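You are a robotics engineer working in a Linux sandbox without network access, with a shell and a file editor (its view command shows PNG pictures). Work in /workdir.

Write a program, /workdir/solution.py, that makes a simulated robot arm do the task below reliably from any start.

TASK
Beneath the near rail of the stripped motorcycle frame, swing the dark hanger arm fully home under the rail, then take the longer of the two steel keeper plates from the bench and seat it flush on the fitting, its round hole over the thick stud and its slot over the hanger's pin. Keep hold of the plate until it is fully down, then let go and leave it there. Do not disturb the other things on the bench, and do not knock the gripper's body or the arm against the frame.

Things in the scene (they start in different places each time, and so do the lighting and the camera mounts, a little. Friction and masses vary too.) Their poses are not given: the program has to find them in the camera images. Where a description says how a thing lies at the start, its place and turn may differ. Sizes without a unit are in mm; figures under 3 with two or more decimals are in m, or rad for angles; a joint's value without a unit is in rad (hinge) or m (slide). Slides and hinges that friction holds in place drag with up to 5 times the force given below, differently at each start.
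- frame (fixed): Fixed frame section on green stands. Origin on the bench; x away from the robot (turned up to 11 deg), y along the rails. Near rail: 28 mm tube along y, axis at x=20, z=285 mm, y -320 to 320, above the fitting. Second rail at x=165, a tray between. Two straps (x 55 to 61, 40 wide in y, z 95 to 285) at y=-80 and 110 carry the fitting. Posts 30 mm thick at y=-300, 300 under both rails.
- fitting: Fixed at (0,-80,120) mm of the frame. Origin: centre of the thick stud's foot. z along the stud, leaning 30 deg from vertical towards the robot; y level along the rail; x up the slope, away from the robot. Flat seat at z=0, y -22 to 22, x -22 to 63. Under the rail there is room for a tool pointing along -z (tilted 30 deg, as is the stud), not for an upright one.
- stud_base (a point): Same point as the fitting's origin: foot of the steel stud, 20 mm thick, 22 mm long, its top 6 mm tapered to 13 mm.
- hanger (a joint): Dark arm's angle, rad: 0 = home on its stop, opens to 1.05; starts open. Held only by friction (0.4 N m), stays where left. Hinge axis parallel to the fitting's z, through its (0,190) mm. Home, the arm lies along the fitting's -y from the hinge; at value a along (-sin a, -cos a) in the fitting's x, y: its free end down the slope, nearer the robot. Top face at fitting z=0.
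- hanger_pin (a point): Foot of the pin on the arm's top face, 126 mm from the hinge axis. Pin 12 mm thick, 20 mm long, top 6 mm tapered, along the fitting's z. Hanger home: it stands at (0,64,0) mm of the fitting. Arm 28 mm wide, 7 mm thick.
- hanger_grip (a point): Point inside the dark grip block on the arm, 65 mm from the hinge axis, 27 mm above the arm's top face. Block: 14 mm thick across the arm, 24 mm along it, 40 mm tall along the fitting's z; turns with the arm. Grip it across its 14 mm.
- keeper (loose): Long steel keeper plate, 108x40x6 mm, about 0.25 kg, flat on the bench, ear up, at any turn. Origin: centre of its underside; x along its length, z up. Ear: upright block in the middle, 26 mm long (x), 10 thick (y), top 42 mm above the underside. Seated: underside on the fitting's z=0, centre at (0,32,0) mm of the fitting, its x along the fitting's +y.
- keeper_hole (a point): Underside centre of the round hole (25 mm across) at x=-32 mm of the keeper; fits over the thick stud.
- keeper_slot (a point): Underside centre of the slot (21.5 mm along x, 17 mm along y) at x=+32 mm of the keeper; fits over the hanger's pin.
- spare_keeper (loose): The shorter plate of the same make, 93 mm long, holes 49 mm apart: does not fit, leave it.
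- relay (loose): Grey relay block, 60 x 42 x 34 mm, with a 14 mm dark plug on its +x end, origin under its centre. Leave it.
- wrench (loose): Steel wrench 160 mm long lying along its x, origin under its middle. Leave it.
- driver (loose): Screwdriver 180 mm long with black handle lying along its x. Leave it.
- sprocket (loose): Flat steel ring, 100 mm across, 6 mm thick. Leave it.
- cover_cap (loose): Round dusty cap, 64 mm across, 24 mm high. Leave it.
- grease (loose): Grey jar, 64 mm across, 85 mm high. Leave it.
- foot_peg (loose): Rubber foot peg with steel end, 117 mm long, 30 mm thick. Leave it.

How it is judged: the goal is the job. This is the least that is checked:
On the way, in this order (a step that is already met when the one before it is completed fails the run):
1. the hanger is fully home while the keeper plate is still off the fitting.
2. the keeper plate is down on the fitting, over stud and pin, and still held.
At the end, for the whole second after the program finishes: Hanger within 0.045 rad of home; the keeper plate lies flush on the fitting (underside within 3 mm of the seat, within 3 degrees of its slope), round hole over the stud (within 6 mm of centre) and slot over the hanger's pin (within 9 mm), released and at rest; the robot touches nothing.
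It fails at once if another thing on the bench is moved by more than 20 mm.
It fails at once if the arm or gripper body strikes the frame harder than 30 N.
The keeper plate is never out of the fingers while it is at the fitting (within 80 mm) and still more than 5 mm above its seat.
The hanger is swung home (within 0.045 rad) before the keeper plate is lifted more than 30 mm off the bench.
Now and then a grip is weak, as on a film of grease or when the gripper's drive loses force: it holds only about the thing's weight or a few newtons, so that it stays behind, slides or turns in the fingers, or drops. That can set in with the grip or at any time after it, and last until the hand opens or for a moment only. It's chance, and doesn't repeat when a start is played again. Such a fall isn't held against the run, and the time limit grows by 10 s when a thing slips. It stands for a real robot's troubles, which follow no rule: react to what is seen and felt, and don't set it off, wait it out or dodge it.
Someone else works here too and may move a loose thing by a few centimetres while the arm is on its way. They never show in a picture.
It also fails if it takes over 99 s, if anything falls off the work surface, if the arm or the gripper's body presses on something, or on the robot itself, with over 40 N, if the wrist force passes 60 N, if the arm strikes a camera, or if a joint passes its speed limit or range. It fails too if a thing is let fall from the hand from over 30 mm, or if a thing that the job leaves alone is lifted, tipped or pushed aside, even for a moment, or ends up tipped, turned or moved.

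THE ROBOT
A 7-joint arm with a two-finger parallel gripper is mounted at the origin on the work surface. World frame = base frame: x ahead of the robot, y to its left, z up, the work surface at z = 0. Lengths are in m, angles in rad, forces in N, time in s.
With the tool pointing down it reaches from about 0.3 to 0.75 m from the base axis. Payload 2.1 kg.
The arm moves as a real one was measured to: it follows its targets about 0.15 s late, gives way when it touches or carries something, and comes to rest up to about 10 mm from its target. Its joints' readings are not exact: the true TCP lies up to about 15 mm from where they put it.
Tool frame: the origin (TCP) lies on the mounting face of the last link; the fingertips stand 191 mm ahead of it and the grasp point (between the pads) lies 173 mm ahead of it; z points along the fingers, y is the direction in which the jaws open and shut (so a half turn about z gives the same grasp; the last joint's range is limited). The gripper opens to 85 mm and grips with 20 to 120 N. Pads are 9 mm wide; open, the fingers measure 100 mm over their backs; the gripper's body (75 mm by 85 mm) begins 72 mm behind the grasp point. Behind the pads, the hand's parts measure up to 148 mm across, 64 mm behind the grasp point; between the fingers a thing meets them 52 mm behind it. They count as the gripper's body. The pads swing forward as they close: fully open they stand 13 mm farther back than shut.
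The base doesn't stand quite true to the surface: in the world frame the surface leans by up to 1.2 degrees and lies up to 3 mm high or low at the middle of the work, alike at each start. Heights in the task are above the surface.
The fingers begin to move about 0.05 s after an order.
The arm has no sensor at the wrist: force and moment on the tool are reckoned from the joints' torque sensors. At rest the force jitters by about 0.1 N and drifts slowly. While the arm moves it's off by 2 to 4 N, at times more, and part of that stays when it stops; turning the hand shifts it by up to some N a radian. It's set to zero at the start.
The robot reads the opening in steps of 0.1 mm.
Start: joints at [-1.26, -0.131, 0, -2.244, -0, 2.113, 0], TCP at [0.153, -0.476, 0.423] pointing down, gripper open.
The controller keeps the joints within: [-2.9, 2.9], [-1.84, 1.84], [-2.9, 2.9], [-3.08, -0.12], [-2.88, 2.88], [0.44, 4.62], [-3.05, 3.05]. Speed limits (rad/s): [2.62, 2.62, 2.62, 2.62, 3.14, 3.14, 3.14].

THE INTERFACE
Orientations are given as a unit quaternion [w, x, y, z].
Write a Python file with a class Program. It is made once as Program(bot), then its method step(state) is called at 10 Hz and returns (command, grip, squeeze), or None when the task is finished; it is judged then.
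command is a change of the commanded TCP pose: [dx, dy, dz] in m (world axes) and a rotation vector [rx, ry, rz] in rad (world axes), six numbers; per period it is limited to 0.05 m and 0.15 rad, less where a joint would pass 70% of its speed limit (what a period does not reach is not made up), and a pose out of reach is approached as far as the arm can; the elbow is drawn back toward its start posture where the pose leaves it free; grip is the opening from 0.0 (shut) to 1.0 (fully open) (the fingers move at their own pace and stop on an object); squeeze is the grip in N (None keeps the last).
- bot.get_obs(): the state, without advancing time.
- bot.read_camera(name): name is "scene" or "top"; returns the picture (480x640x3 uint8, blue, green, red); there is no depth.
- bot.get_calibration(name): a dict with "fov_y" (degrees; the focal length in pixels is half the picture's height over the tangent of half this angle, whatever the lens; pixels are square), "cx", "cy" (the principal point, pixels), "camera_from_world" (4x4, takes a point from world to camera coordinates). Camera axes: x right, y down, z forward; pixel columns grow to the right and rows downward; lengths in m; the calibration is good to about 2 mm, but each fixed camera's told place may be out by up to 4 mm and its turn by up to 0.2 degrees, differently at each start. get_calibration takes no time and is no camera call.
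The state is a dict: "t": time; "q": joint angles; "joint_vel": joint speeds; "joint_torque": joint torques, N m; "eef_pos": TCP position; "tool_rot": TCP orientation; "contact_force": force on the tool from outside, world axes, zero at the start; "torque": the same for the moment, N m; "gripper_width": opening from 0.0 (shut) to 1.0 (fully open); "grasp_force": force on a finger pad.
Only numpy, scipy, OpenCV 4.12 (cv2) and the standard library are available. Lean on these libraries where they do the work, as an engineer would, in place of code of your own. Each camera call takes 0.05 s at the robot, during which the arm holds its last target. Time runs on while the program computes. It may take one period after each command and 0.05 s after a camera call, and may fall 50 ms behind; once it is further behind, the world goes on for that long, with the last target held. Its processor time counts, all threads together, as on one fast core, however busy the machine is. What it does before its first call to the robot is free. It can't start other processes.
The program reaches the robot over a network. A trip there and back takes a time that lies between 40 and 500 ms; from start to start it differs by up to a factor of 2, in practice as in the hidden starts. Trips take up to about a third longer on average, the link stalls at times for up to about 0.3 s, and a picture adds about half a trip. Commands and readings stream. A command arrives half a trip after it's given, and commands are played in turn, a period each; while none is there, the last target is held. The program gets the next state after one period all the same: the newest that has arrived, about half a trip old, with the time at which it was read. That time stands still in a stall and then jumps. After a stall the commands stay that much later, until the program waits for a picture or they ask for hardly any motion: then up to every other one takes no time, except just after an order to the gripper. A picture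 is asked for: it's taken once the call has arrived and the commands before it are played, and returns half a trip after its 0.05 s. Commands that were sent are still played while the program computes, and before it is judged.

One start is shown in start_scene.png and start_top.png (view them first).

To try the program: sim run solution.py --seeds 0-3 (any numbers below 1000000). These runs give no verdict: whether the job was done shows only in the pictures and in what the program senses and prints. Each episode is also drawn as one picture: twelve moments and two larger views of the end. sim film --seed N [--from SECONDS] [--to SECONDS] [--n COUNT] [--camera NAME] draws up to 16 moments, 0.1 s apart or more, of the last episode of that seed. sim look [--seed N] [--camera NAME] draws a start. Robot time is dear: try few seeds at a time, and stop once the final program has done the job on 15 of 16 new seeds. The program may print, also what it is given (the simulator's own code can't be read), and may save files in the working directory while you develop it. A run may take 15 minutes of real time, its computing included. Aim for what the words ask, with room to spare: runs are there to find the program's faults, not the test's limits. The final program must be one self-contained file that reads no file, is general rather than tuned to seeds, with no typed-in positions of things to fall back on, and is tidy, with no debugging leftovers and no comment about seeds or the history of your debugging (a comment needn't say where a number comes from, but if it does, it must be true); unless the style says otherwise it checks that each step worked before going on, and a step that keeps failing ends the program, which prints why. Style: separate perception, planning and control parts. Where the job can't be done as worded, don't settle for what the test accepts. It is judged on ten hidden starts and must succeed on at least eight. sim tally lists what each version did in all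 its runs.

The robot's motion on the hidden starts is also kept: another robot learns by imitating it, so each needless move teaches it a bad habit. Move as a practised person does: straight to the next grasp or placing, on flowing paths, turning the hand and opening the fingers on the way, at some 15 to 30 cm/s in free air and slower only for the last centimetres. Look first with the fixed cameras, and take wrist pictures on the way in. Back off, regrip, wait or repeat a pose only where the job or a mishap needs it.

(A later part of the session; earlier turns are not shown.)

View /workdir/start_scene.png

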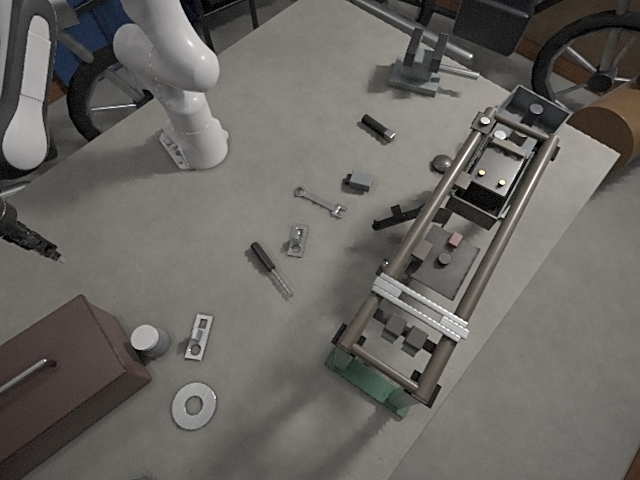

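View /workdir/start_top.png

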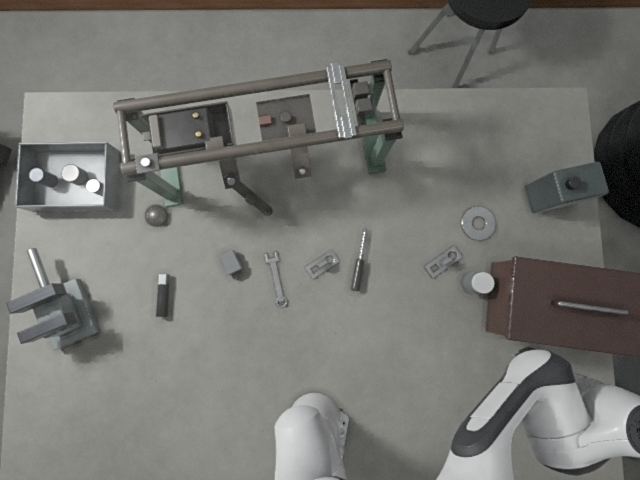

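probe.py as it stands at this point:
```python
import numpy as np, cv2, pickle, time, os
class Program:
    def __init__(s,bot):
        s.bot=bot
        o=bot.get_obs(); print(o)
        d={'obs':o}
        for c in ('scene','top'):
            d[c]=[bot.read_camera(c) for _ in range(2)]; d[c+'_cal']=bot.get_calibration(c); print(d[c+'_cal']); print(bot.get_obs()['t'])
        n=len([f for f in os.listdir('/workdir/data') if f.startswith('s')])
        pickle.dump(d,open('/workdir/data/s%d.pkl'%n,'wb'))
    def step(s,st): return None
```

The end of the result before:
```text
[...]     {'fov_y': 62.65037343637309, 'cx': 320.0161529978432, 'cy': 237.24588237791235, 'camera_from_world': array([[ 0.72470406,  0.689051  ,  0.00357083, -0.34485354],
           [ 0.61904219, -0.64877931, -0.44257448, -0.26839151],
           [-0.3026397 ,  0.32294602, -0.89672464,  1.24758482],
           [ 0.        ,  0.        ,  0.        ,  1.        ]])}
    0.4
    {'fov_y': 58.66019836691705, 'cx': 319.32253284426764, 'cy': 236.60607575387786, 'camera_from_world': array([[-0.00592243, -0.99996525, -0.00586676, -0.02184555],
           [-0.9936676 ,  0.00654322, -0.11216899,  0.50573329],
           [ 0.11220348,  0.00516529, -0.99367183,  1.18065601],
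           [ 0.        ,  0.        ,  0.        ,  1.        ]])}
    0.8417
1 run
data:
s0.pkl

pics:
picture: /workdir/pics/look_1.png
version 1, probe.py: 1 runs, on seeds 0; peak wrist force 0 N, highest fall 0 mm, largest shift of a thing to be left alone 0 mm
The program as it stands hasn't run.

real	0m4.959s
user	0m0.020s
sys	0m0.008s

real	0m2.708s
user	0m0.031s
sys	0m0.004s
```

```bash
cd /workdir; ls -la pics; python3 -c "
import cv2,scipy,numpy;print(cv2.__version__,scipy.__version__,numpy.__version__)
a=cv2.imread('start_top.png');b=cv2.imread('start_scene.png')
cv2.imwrite('pics/z1.png',cv2.resize(a[50:320,100:500],None,fx=3.5,fy=3.5,interpolation=cv2.INTER_CUBIC))
cv2.imwrite('pics/z2.png',cv2.resize(b[80:440,160:580],None,fx=3,fy=3,interpolation=cv2.INTER_CUBIC))
print(cv2.imread('pics/look_1.png').shape)
"; python3 -c "import matplotlib"; python3 -c "import mujoco"
```

View /workdir/pics/z1.png

View /workdir/pics/z2.png

View /workdir/pics/look_1.png

```text
total 440
drwxr-xr-x 2 agent agent   4096 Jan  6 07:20 .
drwxr-xr-x 4 agent agent   4096 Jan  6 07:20 ..
-rw-r--r-- 1 agent agent 440000 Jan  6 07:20 look_1.png
4.12.0 1.16.1 2.3.5
(480, 640, 3)
Traceback (most recent call last):
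  File "<string>", line 1, in <module>
    import matplotlib
ModuleNotFoundError: No module named 'matplotlib'
```

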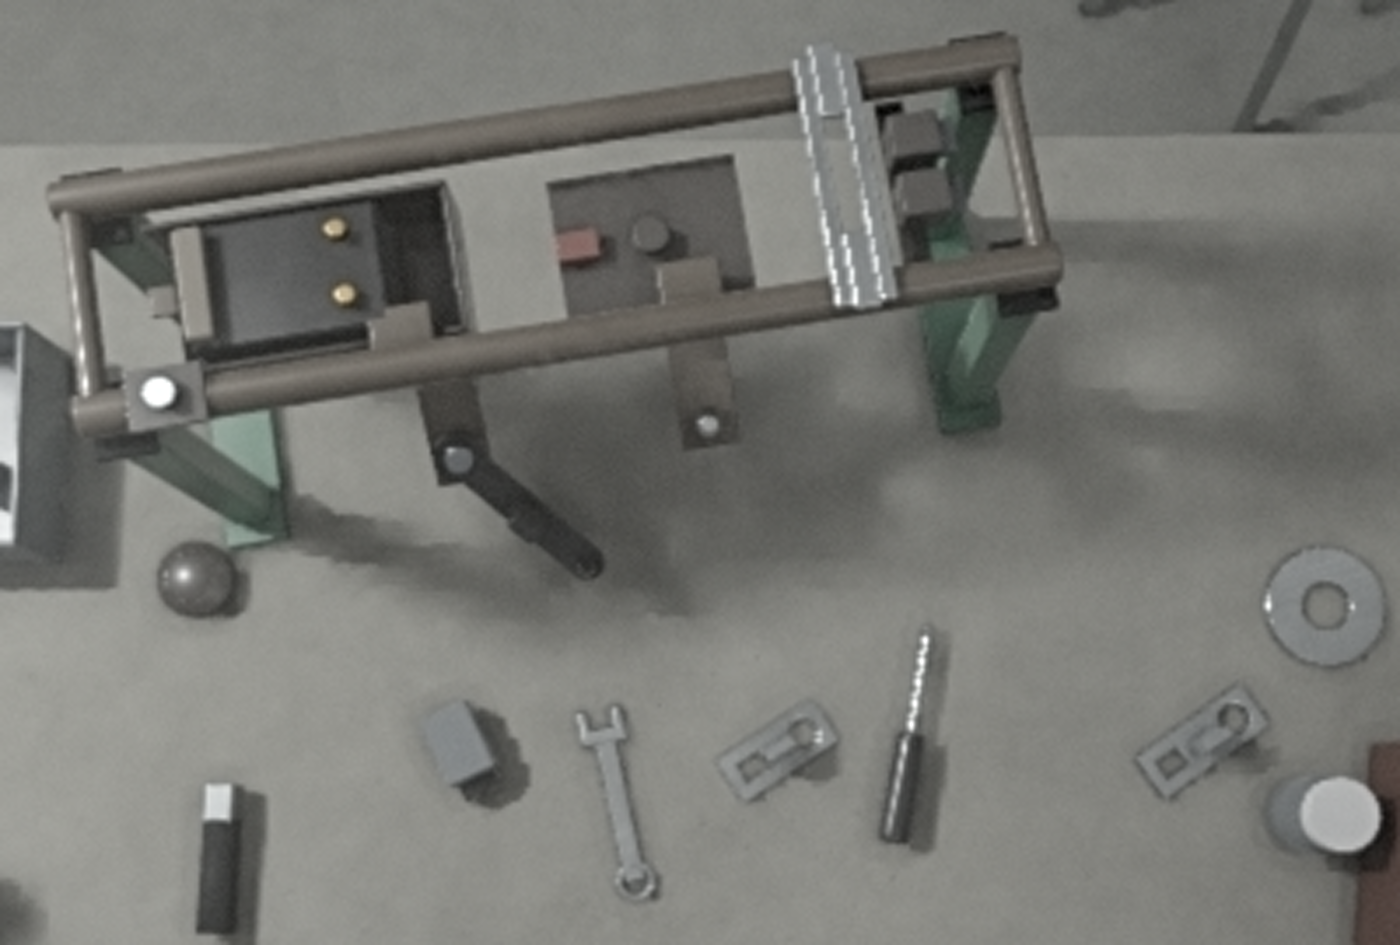

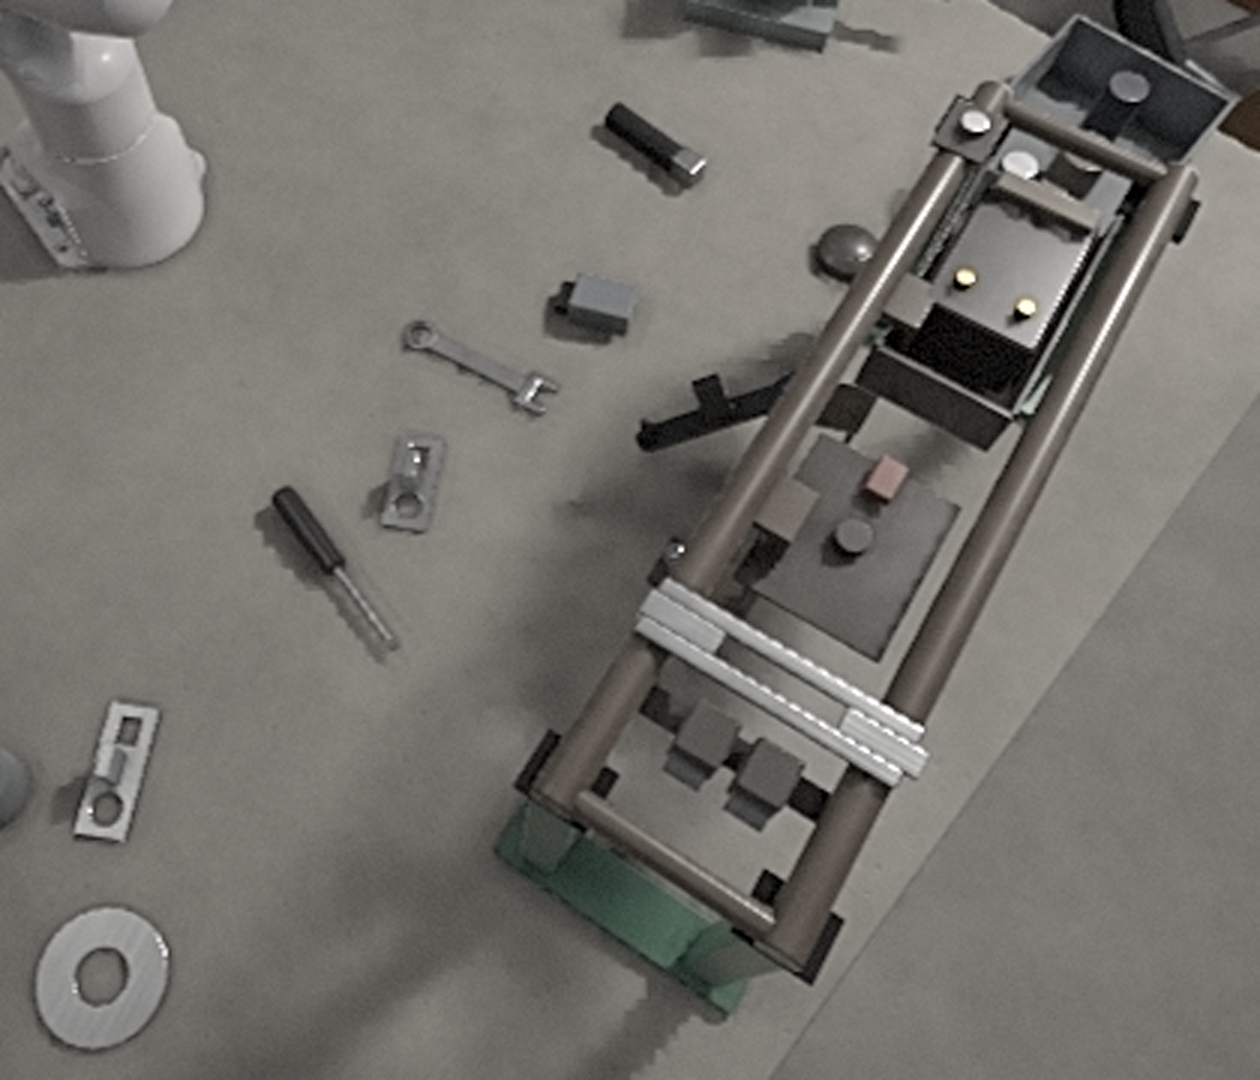

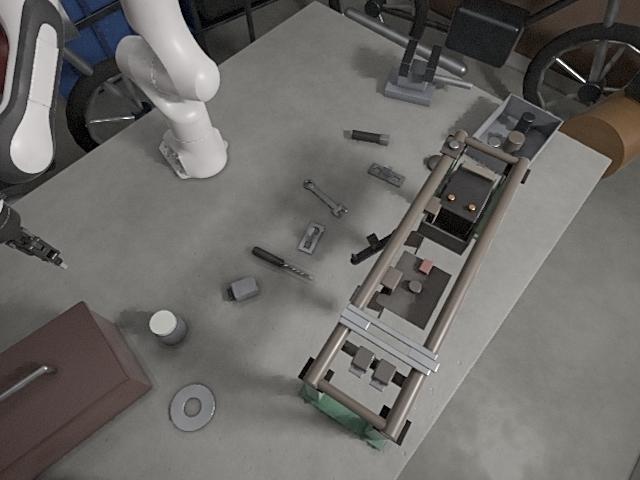

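```bash
cd /workdir; cat > probe.py <<'E'
import numpy as np, cv2, pickle, time, os
class Program:
    def __init__(s,bot):
        s.bot=bot
        d={'obs':bot.get_obs()}
        for c in ('scene','top'):
            d[c]=[bot.read_camera(c)]; d[c+'_cal']=bot.get_calibration(c)
        n='/workdir/data/t%d.pkl'%int(d['top_cal']['fov_y']*1e6)
        pickle.dump(d,open(n,'wb')); print(n, bot.get_obs()['t'])
    def step(s,st): return None
E
sim run probe.py --seeds 1-15 > log.txt; grep -A3 ^seed log.txt | grep -v peaks | grep -v printed| paste - - - ; python3 - <<'E'
import re,os
t=open('log.txt').read()
for s,f in re.findall(r'seed (\d+):.*?(/workdir/data/t\d+.pkl)',t,re.S): os.rename(f,'data/s%s.pkl'%s)
import pickle,numpy as np,cv2
np.set_printoptions(precision=4,suppress=True)
T=[];S=[]
for i in range(16):
    d=pickle.load(open(f'data/s{i}.pkl','rb'))
    for c in('top','scene'):
        k=d[c+'_cal'];M=k['camera_from_world'];print(i,c,round(k['fov_y'],2),round(k['cx'],1),round(k['cy'],1),-M[:3,:3].T@M[:3,3],end=' | ')
    print(d['obs']['eef_pos'])
    T.append(d['top'][0][20:380,60:580]);S.append(d['scene'][0])
g=lambda L,n:np.vstack([np.hstack(L[i:i+n]) for i in range(0,len(L),n)])
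cv2.imwrite('pics/z1.png',g(T,4));cv2.imwrite('pics/z2.png',g(S[:12],3))
E
```

View /workdir/pics/z1.png

View /workdir/pics/z2.png

```text
seed 1: ran (1.76 s)	    /workdir/data/t58660198.pkl 0.4083	seed 2: ran (1.83 s)
    /workdir/data/t58660198.pkl 0.475	seed 3: ran (1.67 s)	    /workdir/data/t58660198.pkl 0.325
seed 4: ran (1.64 s)	    /workdir/data/t58660198.pkl 0.3083	seed 5: ran (1.82 s)
    /workdir/data/t58660198.pkl 0.4833	seed 6: ran (1.72 s)	    /workdir/data/t58660198.pkl 0.3833
seed 7: ran (1.6 s)	    /workdir/data/t58660198.pkl 0.2667	seed 8: ran (1.62 s)
    /workdir/data/t58660198.pkl 0.2833	seed 9: ran (1.75 s)	    /workdir/data/t58660198.pkl 0.3917
seed 10: ran (1.77 s)	    /workdir/data/t58660198.pkl 0.4167	seed 11: ran (1.75 s)
    /workdir/data/t58660198.pkl 0.3917	seed 12: ran (1.64 s)	    /workdir/data/t58660198.pkl 0.3
seed 13: ran (1.72 s)	    /workdir/data/t58660198.pkl 0.3667	seed 14: ran (1.67 s)
    /workdir/data/t58660198.pkl 0.325	seed 15: ran (1.62 s)	    /workdir/data/t58660198.pkl 0.275
Traceback (most recent call last):
  File "<stdin>", line 3, in <module>
FileNotFoundError: [Errno 2] No such file or directory: '/workdir/data/t58660198.pkl' -> 'data/s2.pkl'
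```

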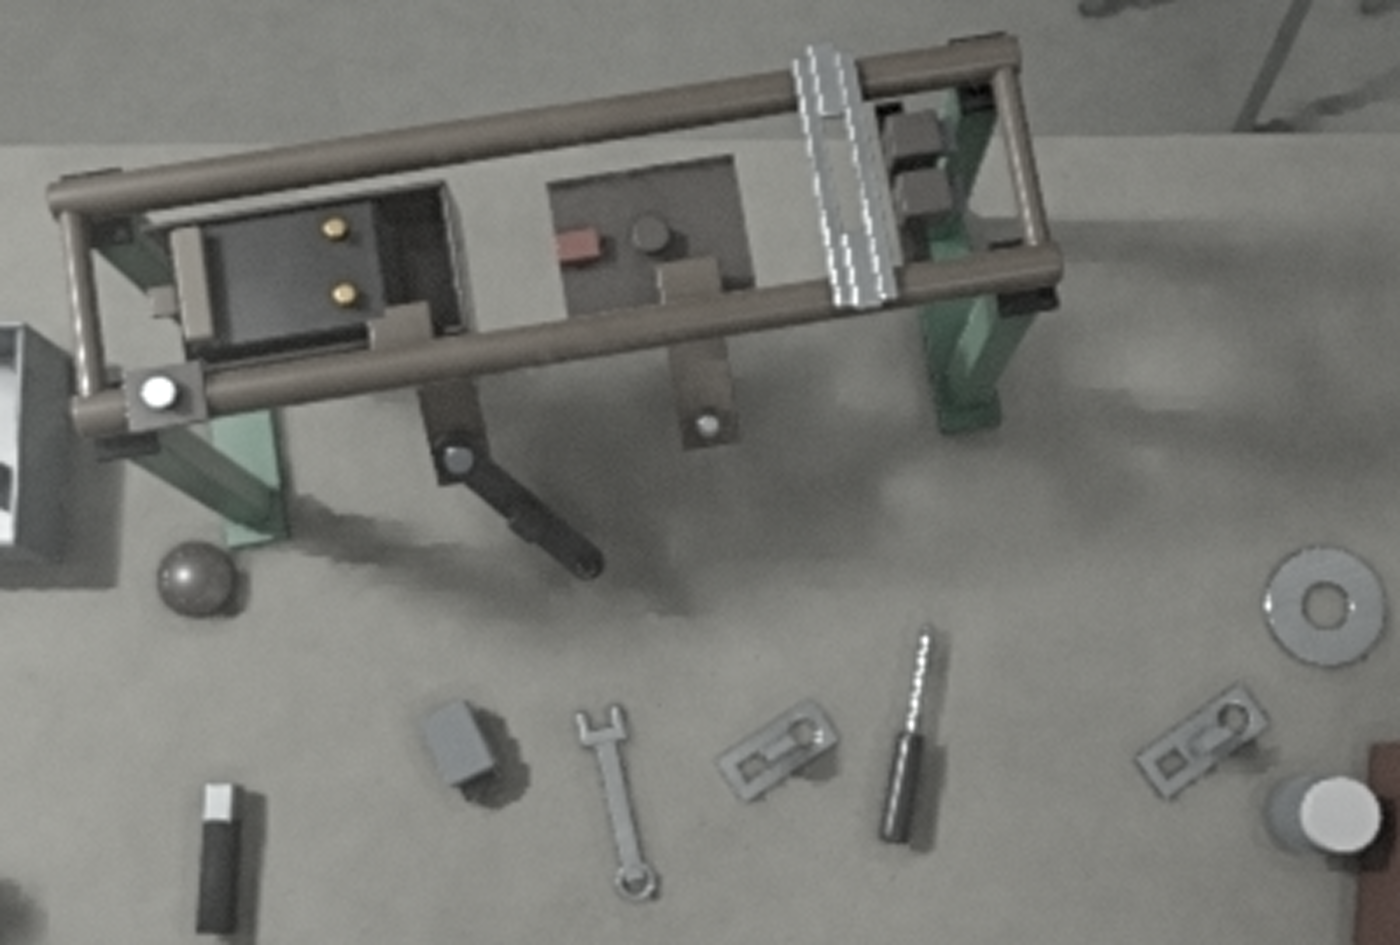

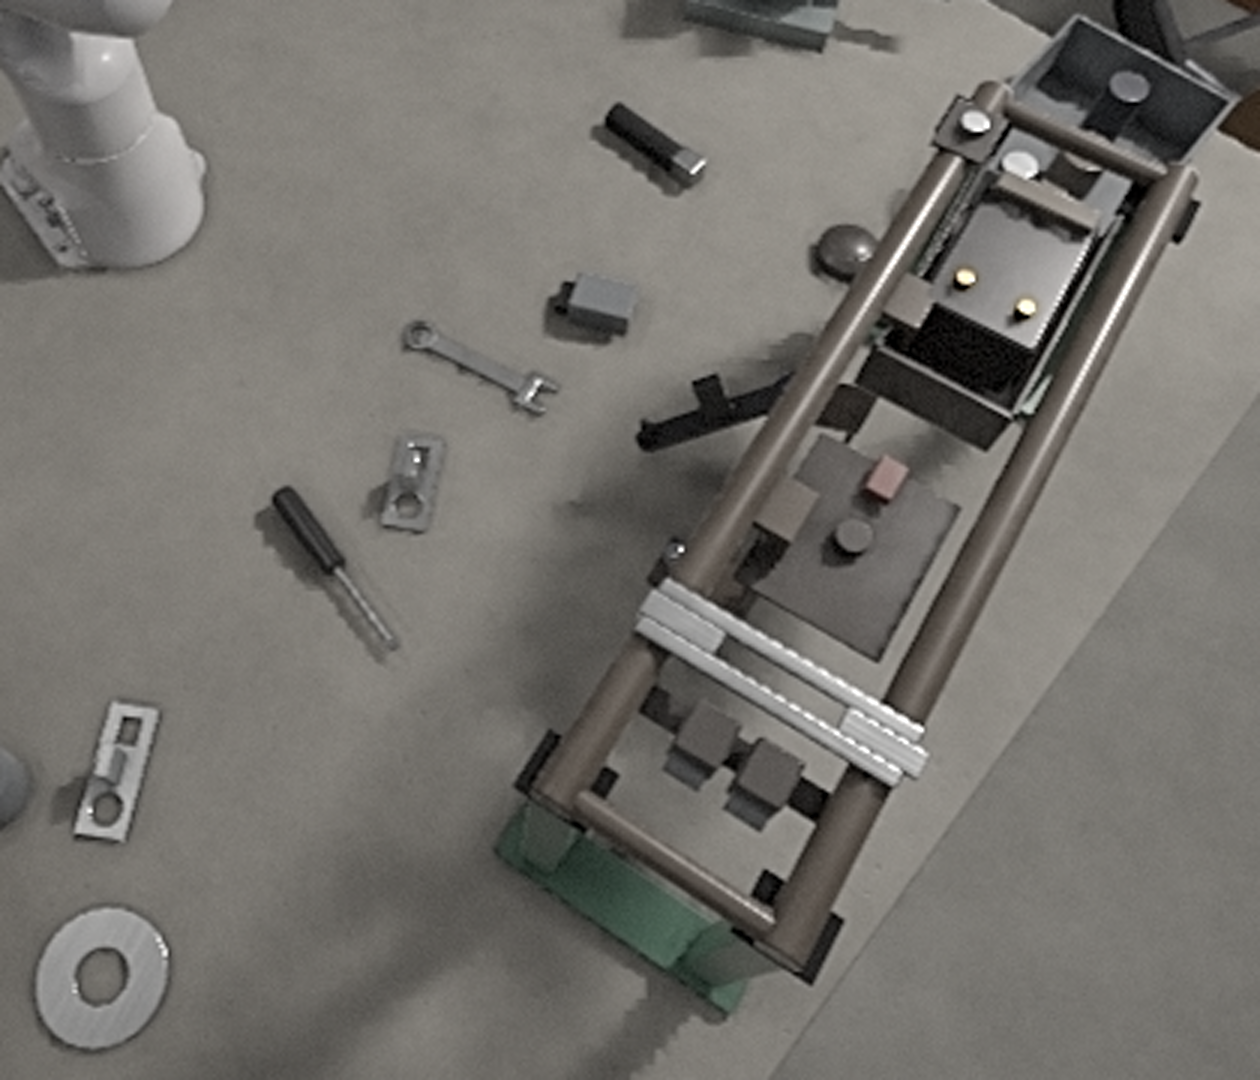

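```bash
cd /workdir; rm data/s1.pkl; sed -i "s/int(d\['top_cal'\]\['fov_y'\]\*1e6)/int(d['top_cal']['camera_from_world'][2,3]*1e9)/" probe.py
sim run probe.py --seeds 1-11 > log.txt;  python3 - <<'E'
import re,os
t=open('log.txt').read()
for s,f in re.findall(r'seed (\d+):.*?(/workdir/data/t\d+.pkl)',t,re.S): os.rename(f,'data/s%s.pkl'%s)
import pickle,numpy as np,cv2
np.set_printoptions(precision=4,suppress=True)
T=[];S=[]
for i in range(12):
    d=pickle.load(open(f'data/s{i}.pkl','rb'))
    for c in('top','scene'):
        k=d[c+'_cal'];M=k['camera_from_world'];print(i,c,round(k['fov_y'],2),round(k['cx'],1),round(k['cy'],1),-M[:3,:3].T@M[:3,3],end=' | ')
    print(d['obs']['eef_pos'])
    T.append(d['top'][0][20:380,60:580]);S.append(d['scene'][0])
g=lambda L,n:np.vstack([np.hstack(L[i:i+n]) for i in range(0,len(L),n)])
cv2.imwrite('pics/z1.png',g(T,3));cv2.imwrite('pics/z2.png',g(S[:12],3))
E
```

View /workdir/pics/z1.png

View /workdir/pics/z2.png

```text
0 top 58.66 319.3 236.6 [ 0.3699 -0.0313  1.2298] | 0 scene 62.65 320.0 237.2 [ 0.7936 -0.3394  1.0012] | [ 0.1528 -0.4757  0.4225]
1 top 58.66 319.3 236.6 [ 0.355  -0.0216  1.2526] | 1 scene 62.65 320.0 237.2 [ 0.7954 -0.3611  0.9645] | [ 0.1528 -0.4757  0.4225]
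2 top 58.66 319.3 236.6 [ 0.3647 -0.0037  1.2557] | 2 scene 62.65 320.0 237.2 [ 0.8135 -0.3348  0.9889] | [ 0.1528 -0.4757  0.4225]
3 top 58.66 319.3 236.6 [ 0.3779 -0.0207  1.2569] | 3 scene 62.65 320.0 237.2 [ 0.8121 -0.3507  0.9899] | [ 0.1528 -0.4757  0.4225]
4 top 58.66 319.3 236.6 [ 0.3556 -0.0345  1.2567] | 4 scene 62.65 320.0 237.2 [ 0.8099 -0.325   0.9881] | [ 0.1528 -0.4757  0.4225]
5 top 58.66 319.3 236.6 [ 0.3639 -0.0091  1.244 ] | 5 scene 62.65 320.0 237.2 [ 0.799  -0.3528  0.9878] | [ 0.1528 -0.4757  0.4225]
6 top 58.66 319.3 236.6 [ 0.3919 -0.0356  1.2446] | 6 scene 62.65 320.0 237.2 [ 0.7948 -0.3468  0.9939] | [ 0.1528 -0.4757  0.4225]
7 top 58.66 319.3 236.6 [ 0.3522 -0.0299  1.236 ] | 7 scene 62.65 320.0 237.2 [ 0.7883 -0.3579  0.9633] | [ 0.1528 -0.4757  0.4225]
8 top 58.66 319.3 236.6 [ 0.3859 -0.0115  1.2467] | 8 scene 62.65 320.0 237.2 [ 0.8256 -0.3411  0.963 ] | [ 0.1528 -0.4757  0.4225]
9 top 58.66 319.3 236.6 [ 0.3631 -0.0228  1.2562] | 9 scene 62.65 320.0 237.2 [ 0.8023 -0.3333  0.9749] | [ 0.1528 -0.4757  0.4225]
10 top 58.66 319.3 236.6 [ 0.3906 -0.0296  1.2622] | 10 scene 62.65 320.0 237.2 [ 0.7968 -0.3362  0.9859] | [ 0.1528 -0.4757  0.4225]
11 top 58.66 319.3 236.6 [ 0.362  -0.0291  1.2622] | 11 scene 62.65 320.0 237.2 [ 0.7887 -0.3234  0.9879] | [ 0.1528 -0.4757  0.4225]
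```

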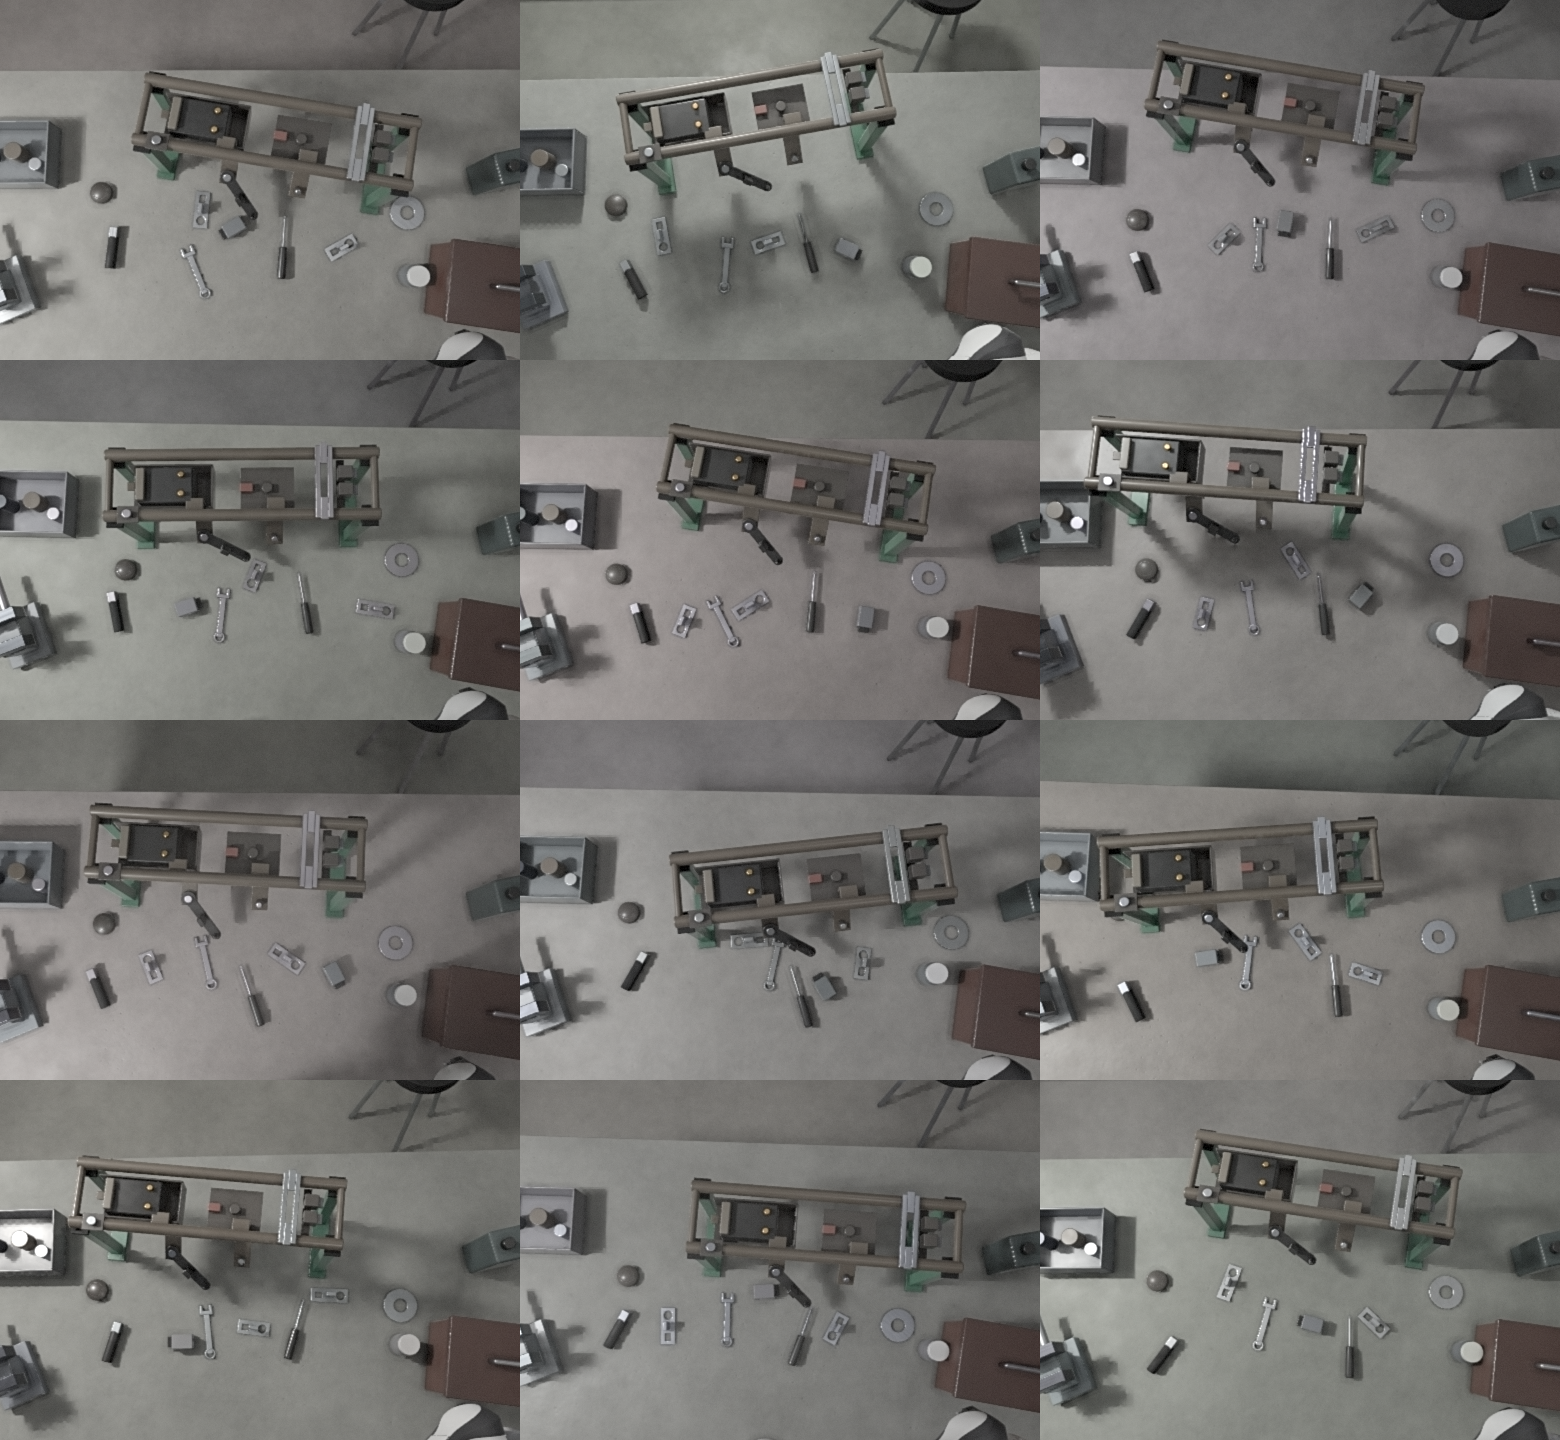

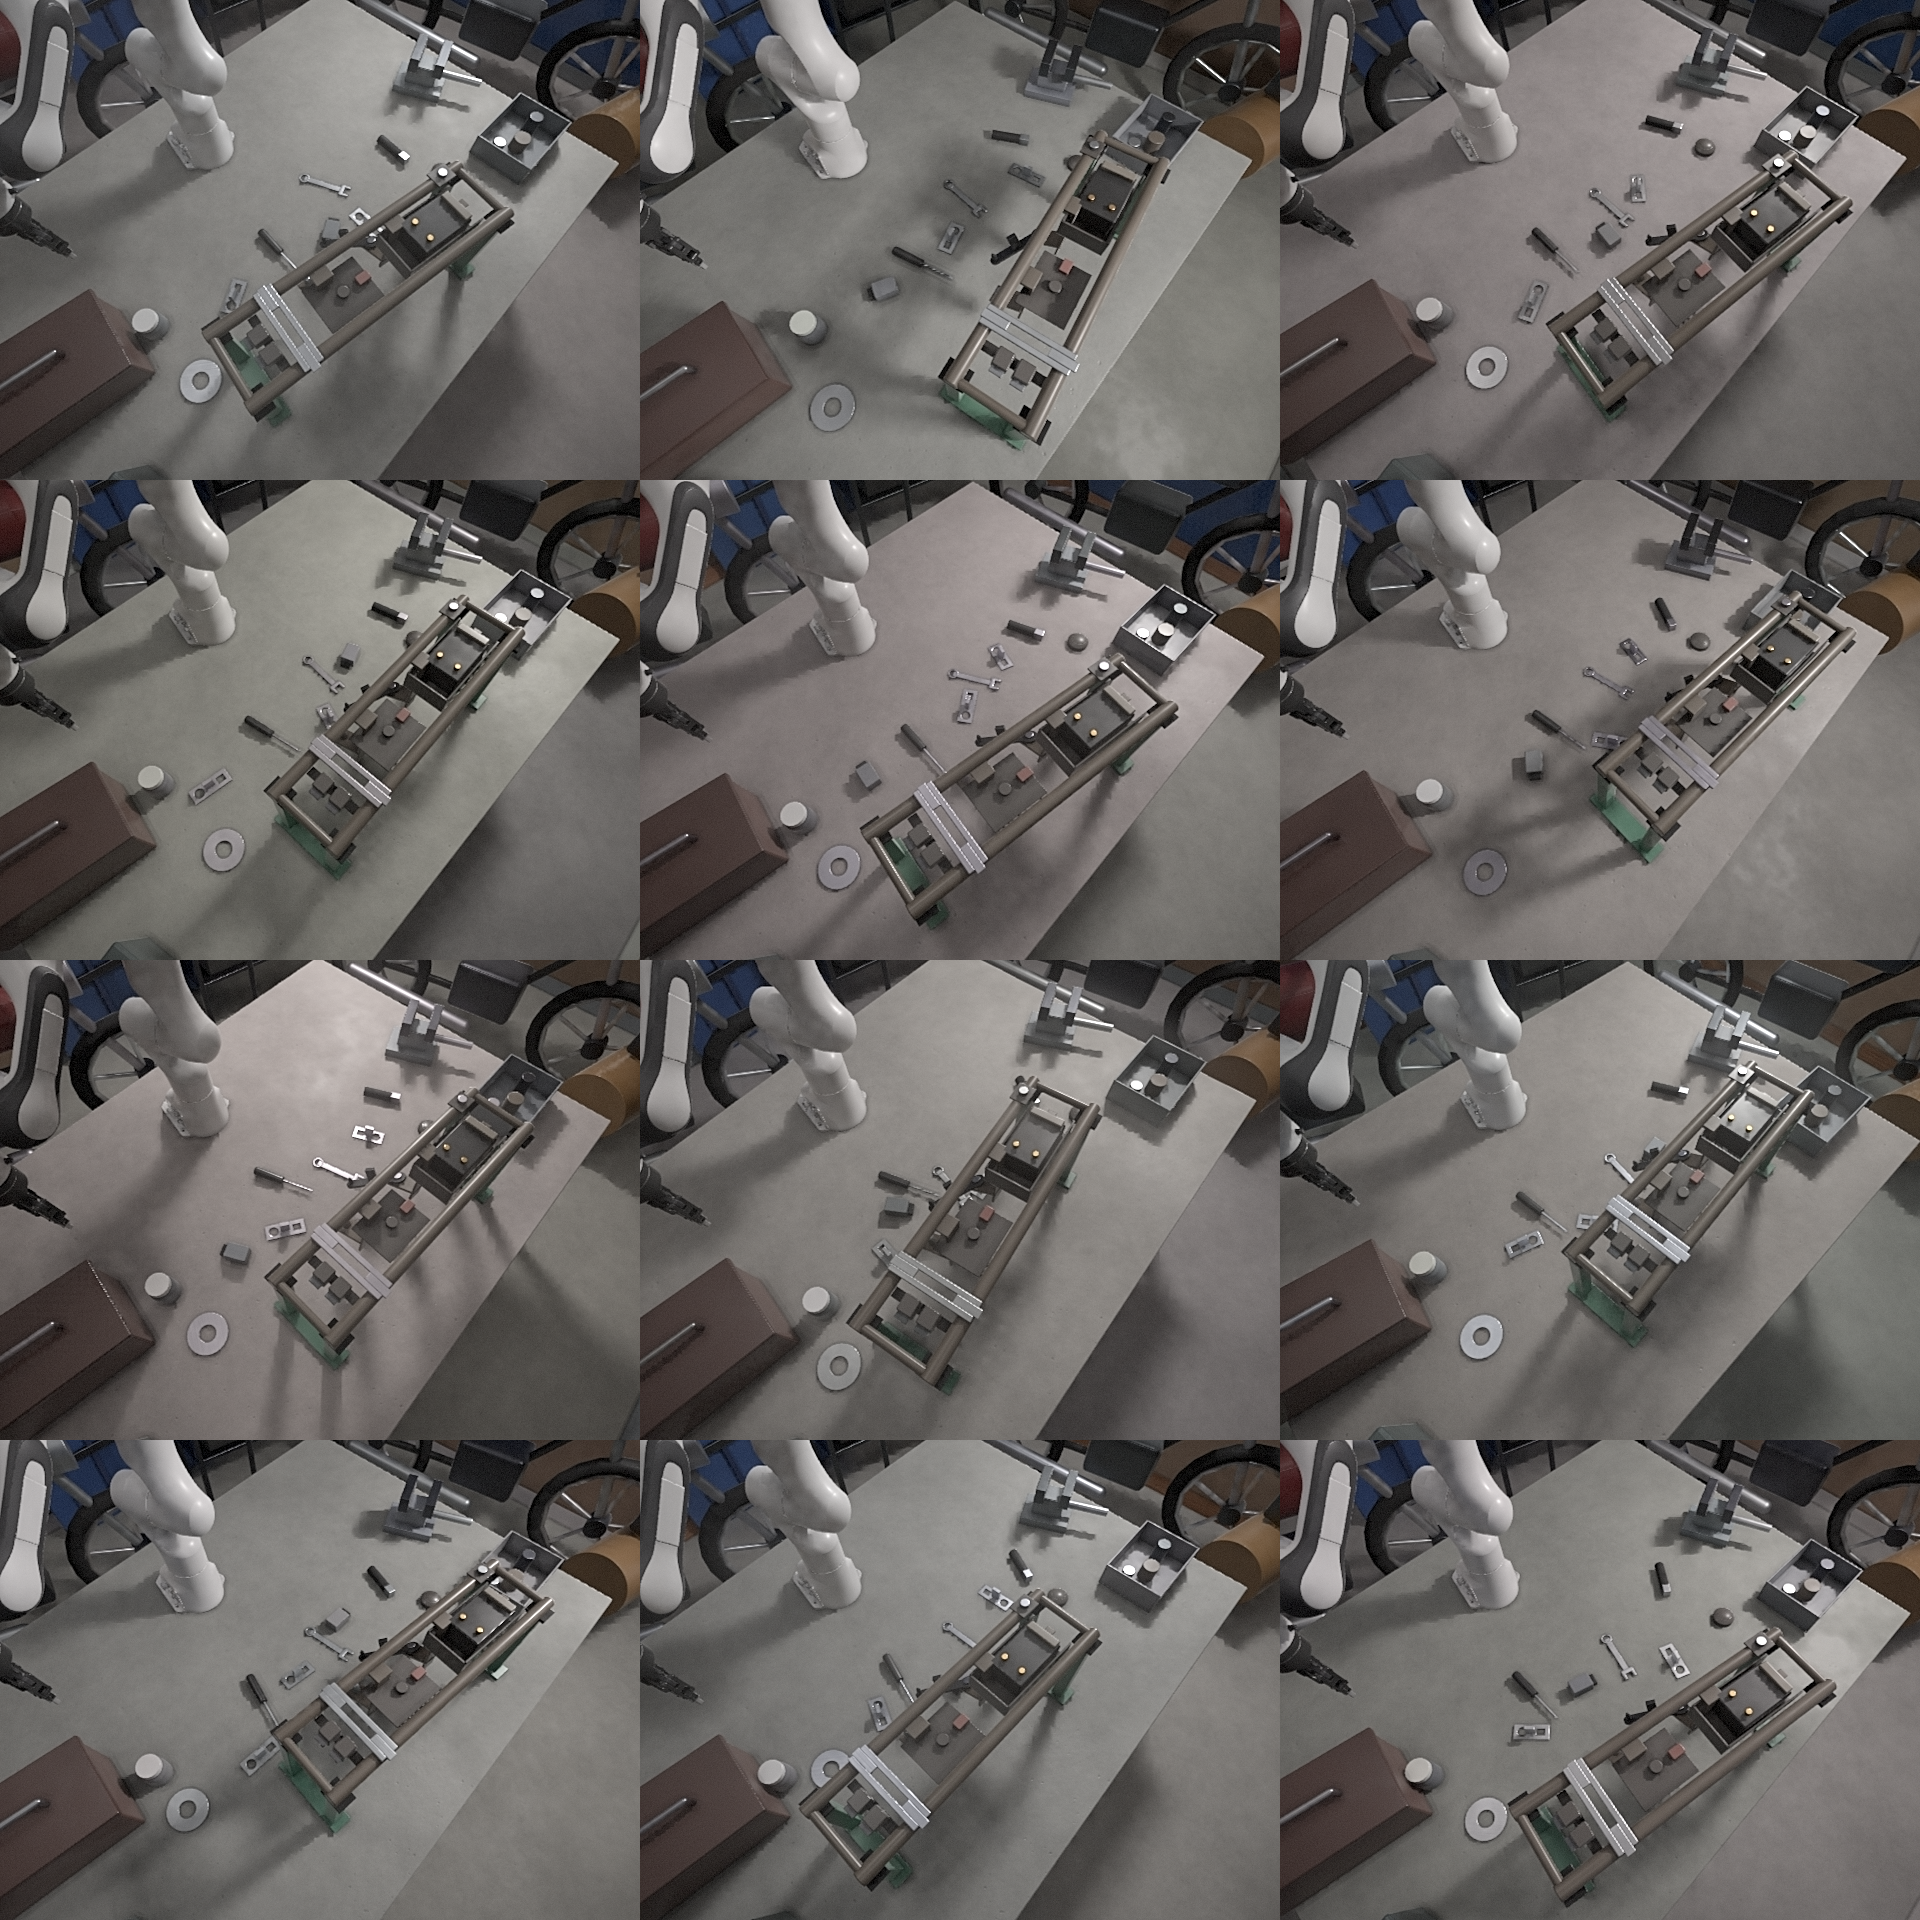

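```bash
cd /workdir; cat > ut.py <<'E'
import pickle,numpy as np,cv2
np.set_printoptions(precision=4,suppress=True,linewidth=160)
def L(i): return pickle.load(open(f'/workdir/data/s{i}.pkl','rb'))
def grid(Ls,n):
    Ls=list(Ls)
    while len(Ls)%n: Ls.append(np.zeros_like(Ls[0]))
    return np.vstack([np.hstack(Ls[i:i+n]) for i in range(0,len(Ls),n)])
def zoom(im,c,r,k,g=1.0):
    M=np.array([[k,0,k*(r-c[0])],[0,k,k*(r-c[1])]],float)
    return cv2.convertScaleAbs(cv2.warpAffine(im,M,(int(2*r*k),int(2*r*k)),flags=cv2.INTER_CUBIC),alpha=g)
E
python3 - <<'E'
from ut import *
from scipy.ndimage import gaussian_filter
a=cv2.imread('start_top.png').astype(float)
g=gaussian_filter(a.mean(2),(0.8,4));gy=np.gradient(g,axis=0)
for name,(y0,y1),xs in(('wall',(3,20),list(range(10,420,30))+[560,590,620]),('table',(80,100),[35,60,90,420,480,520,560,580])):
  P=[]
  for x in xs:
    c=gy[y0:y1,x];k=c.argmax();P.append((x,y0+k+0.5*(c[k-1]-c[k+1])/(c[k-1]-2*c[k]+c[k+1])))
  P=np.array(P);print(name,P[:,1],np.polyfit((P[:,0]-320)/320,P[:,1],2))
cv2.imwrite('pics/z1.png',grid([zoom(L(7)['top'][0],(310,220),70,6,1.5),zoom(L(7)['scene'][0],(330,240),70,6,1.5),zoom(L(4)['top'][0],(320,200),70,6,1.5),zoom(L(4)['scene'][0],(360,260),70,6,1.5)],2))
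E
```

View /workdir/pics/z1.png

```text
wall [10.741  10.6477 10.3297 10.1134 10.0217  9.8939  9.6209  9.5739  9.2271  9.0444  9.002   8.7173  8.5015  8.5308  7.7966  7.5806  7.3258] [ 0.1973 -1.7521  8.8889]
table [91.8372 91.6836 91.312  88.5536 87.7658 87.7444 87.2343 87.1637] [ 0.0963 -2.7688 89.3146]
```

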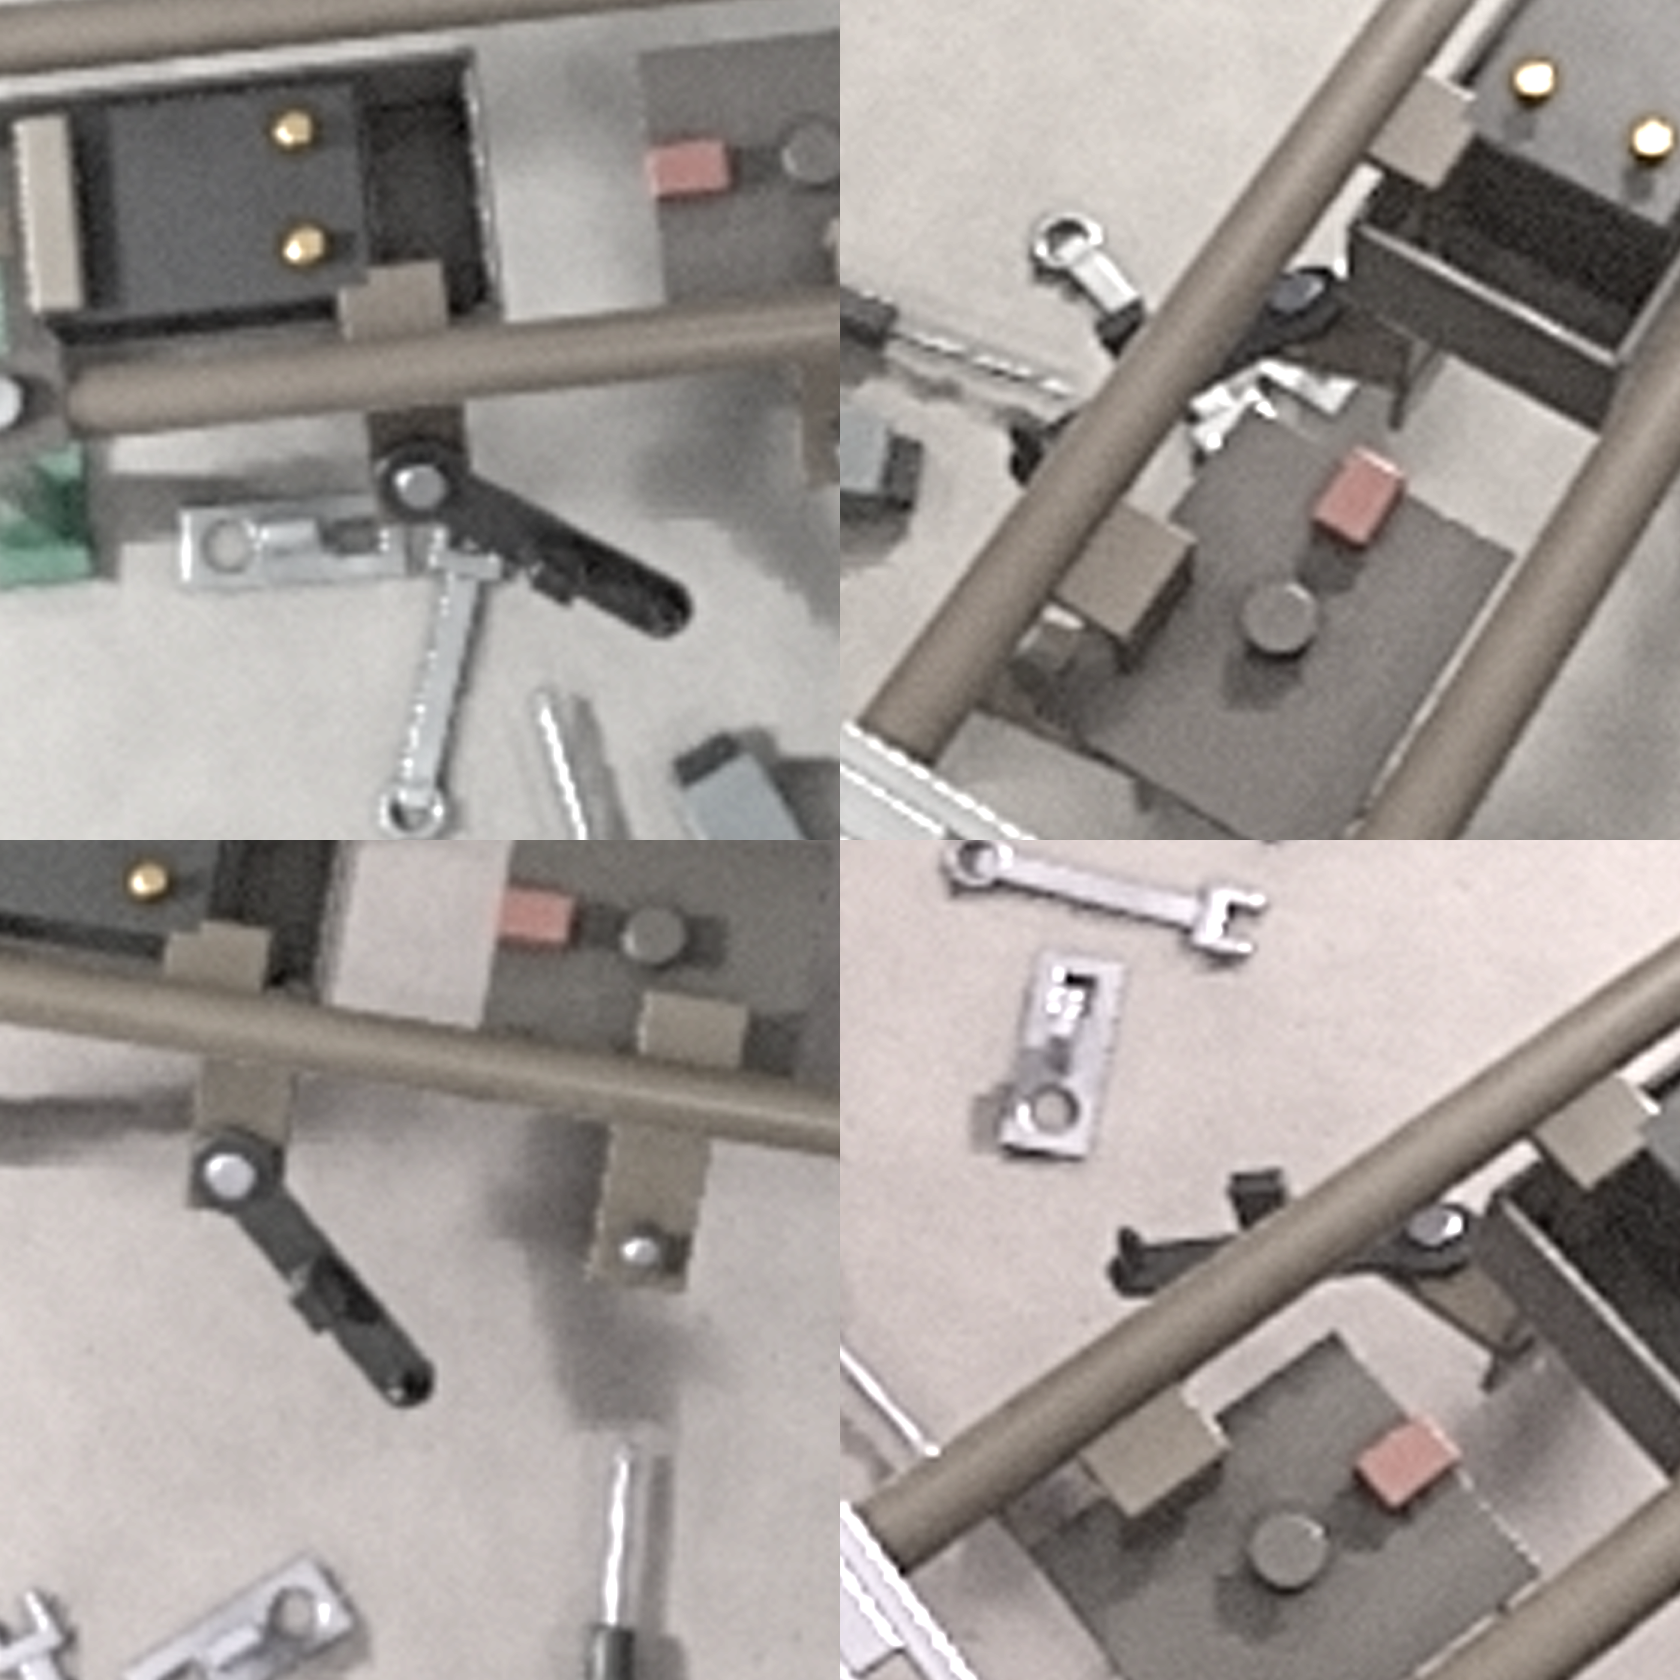

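```bash
cd /workdir; cat > vis0.py <<'E'
import numpy as np, cv2
from scipy.optimize import least_squares
from scipy.spatial.transform import Rotation as Rot
class Cam:
    def __init__(s,c):
        s.f=240/np.tan(np.radians(c['fov_y'])/2); s.c=np.array([c['cx'],c['cy']]); M=np.array(c['camera_from_world']); s.R=M[:3,:3]; s.t=M[:3,3]; s.pos=-s.R.T@s.t
    def project(s,P):
        p=P@s.R.T+s.t; return s.f*p[...,:2]/p[...,2:]+s.c
    def ray(s,uv):
        d=np.append((np.asarray(uv)-s.c)/s.f,1)@s.R; return d/np.linalg.norm(d)
    def at(s,uv,z):
        d=s.ray(uv); return s.pos+d*(z-s.pos[2])/d[2]
def tri(cams,uvs):
    A=0;b=0
    for c,u in zip(cams,uvs):
        d=c.ray(u);P=np.eye(3)-np.outer(d,d);A=A+P;b=b+P@c.pos
    X=np.linalg.solve(A,b);return X,[c.project(X)-u for c,u in zip(cams,uvs)]
def blobs(im):
    f=cv2.GaussianBlur(im.astype(np.float32),(0,0),1.0);b,g,r=cv2.split(f)
    out=[]
    for m,th in((np.minimum(g,r)-b-0.1*g,14),(r-g-np.abs(g-b),14)):
        n,lab,st,ce=cv2.connectedComponentsWithStats((m>th).astype(np.uint8))
        out.append([(ce[i],st[i,4],m[lab==i].max()) for i in range(1,n) if 8<st[i,4]<300])
    return out
E
python3 - <<'E'
from ut import *;from vis0 import *
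for i in range(12):
    d=L(i)
    for c in('top','scene'):
        y,r=blobs(d[c][0]);print(i,c,'Y',[(tuple(a.round().astype(int).tolist()),int(b),int(m)) for a,b,m in y],'R',[(tuple(a.round().astype(int).tolist()),int(b),int(m)) for a,b,m in r])
E
```

```text
0 top Y [] R [((340, 155), 90, 25)]
0 scene Y [] R [((362, 277), 101, 22)]
1 top Y [] R [((300, 129), 70, 24)]
1 scene Y [((632, 149), 71, 14)] R [((426, 266), 145, 32)]
2 top Y [] R [((309, 122), 86, 24)]
2 scene Y [((636, 114), 80, 16)] R [((423, 269), 134, 25)]
3 top Y [] R [((306, 147), 80, 24)]
3 scene Y [] R [((402, 235), 88, 22)]
4 top Y [] R [((339, 143), 82, 23)]
4 scene Y [((621, 121), 42, 14), ((635, 133), 188, 17)] R [((384, 293), 137, 25)]
5 top Y [] R [((253, 126), 73, 23)]
5 scene Y [] R [((450, 224), 118, 29)]
6 top Y [] R [((291, 152), 77, 22)]
6 scene Y [] R [((1, 87), 13, 15), ((407, 246), 108, 24)]
7 top Y [] R [((355, 178), 94, 25)]
7 scene Y [] R [((346, 253), 118, 25)]
8 top Y [] R [((267, 167), 82, 24)]
8 scene Y [] R [((417, 216), 65, 19)]
9 top Y [] R [((274, 147), 83, 26)]
9 scene Y [] R [((418, 233), 124, 28)]
10 top Y [] R [((369, 169), 78, 24)]
10 scene Y [] R [((320, 281), 114, 23)]
11 top Y [] R [((346, 128), 78, 25)]
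11 scene Y [((632, 121), 209, 16), ((452, 253), 9, 17), ((468, 271), 10, 17)] R [((396, 311), 160, 30)]
```

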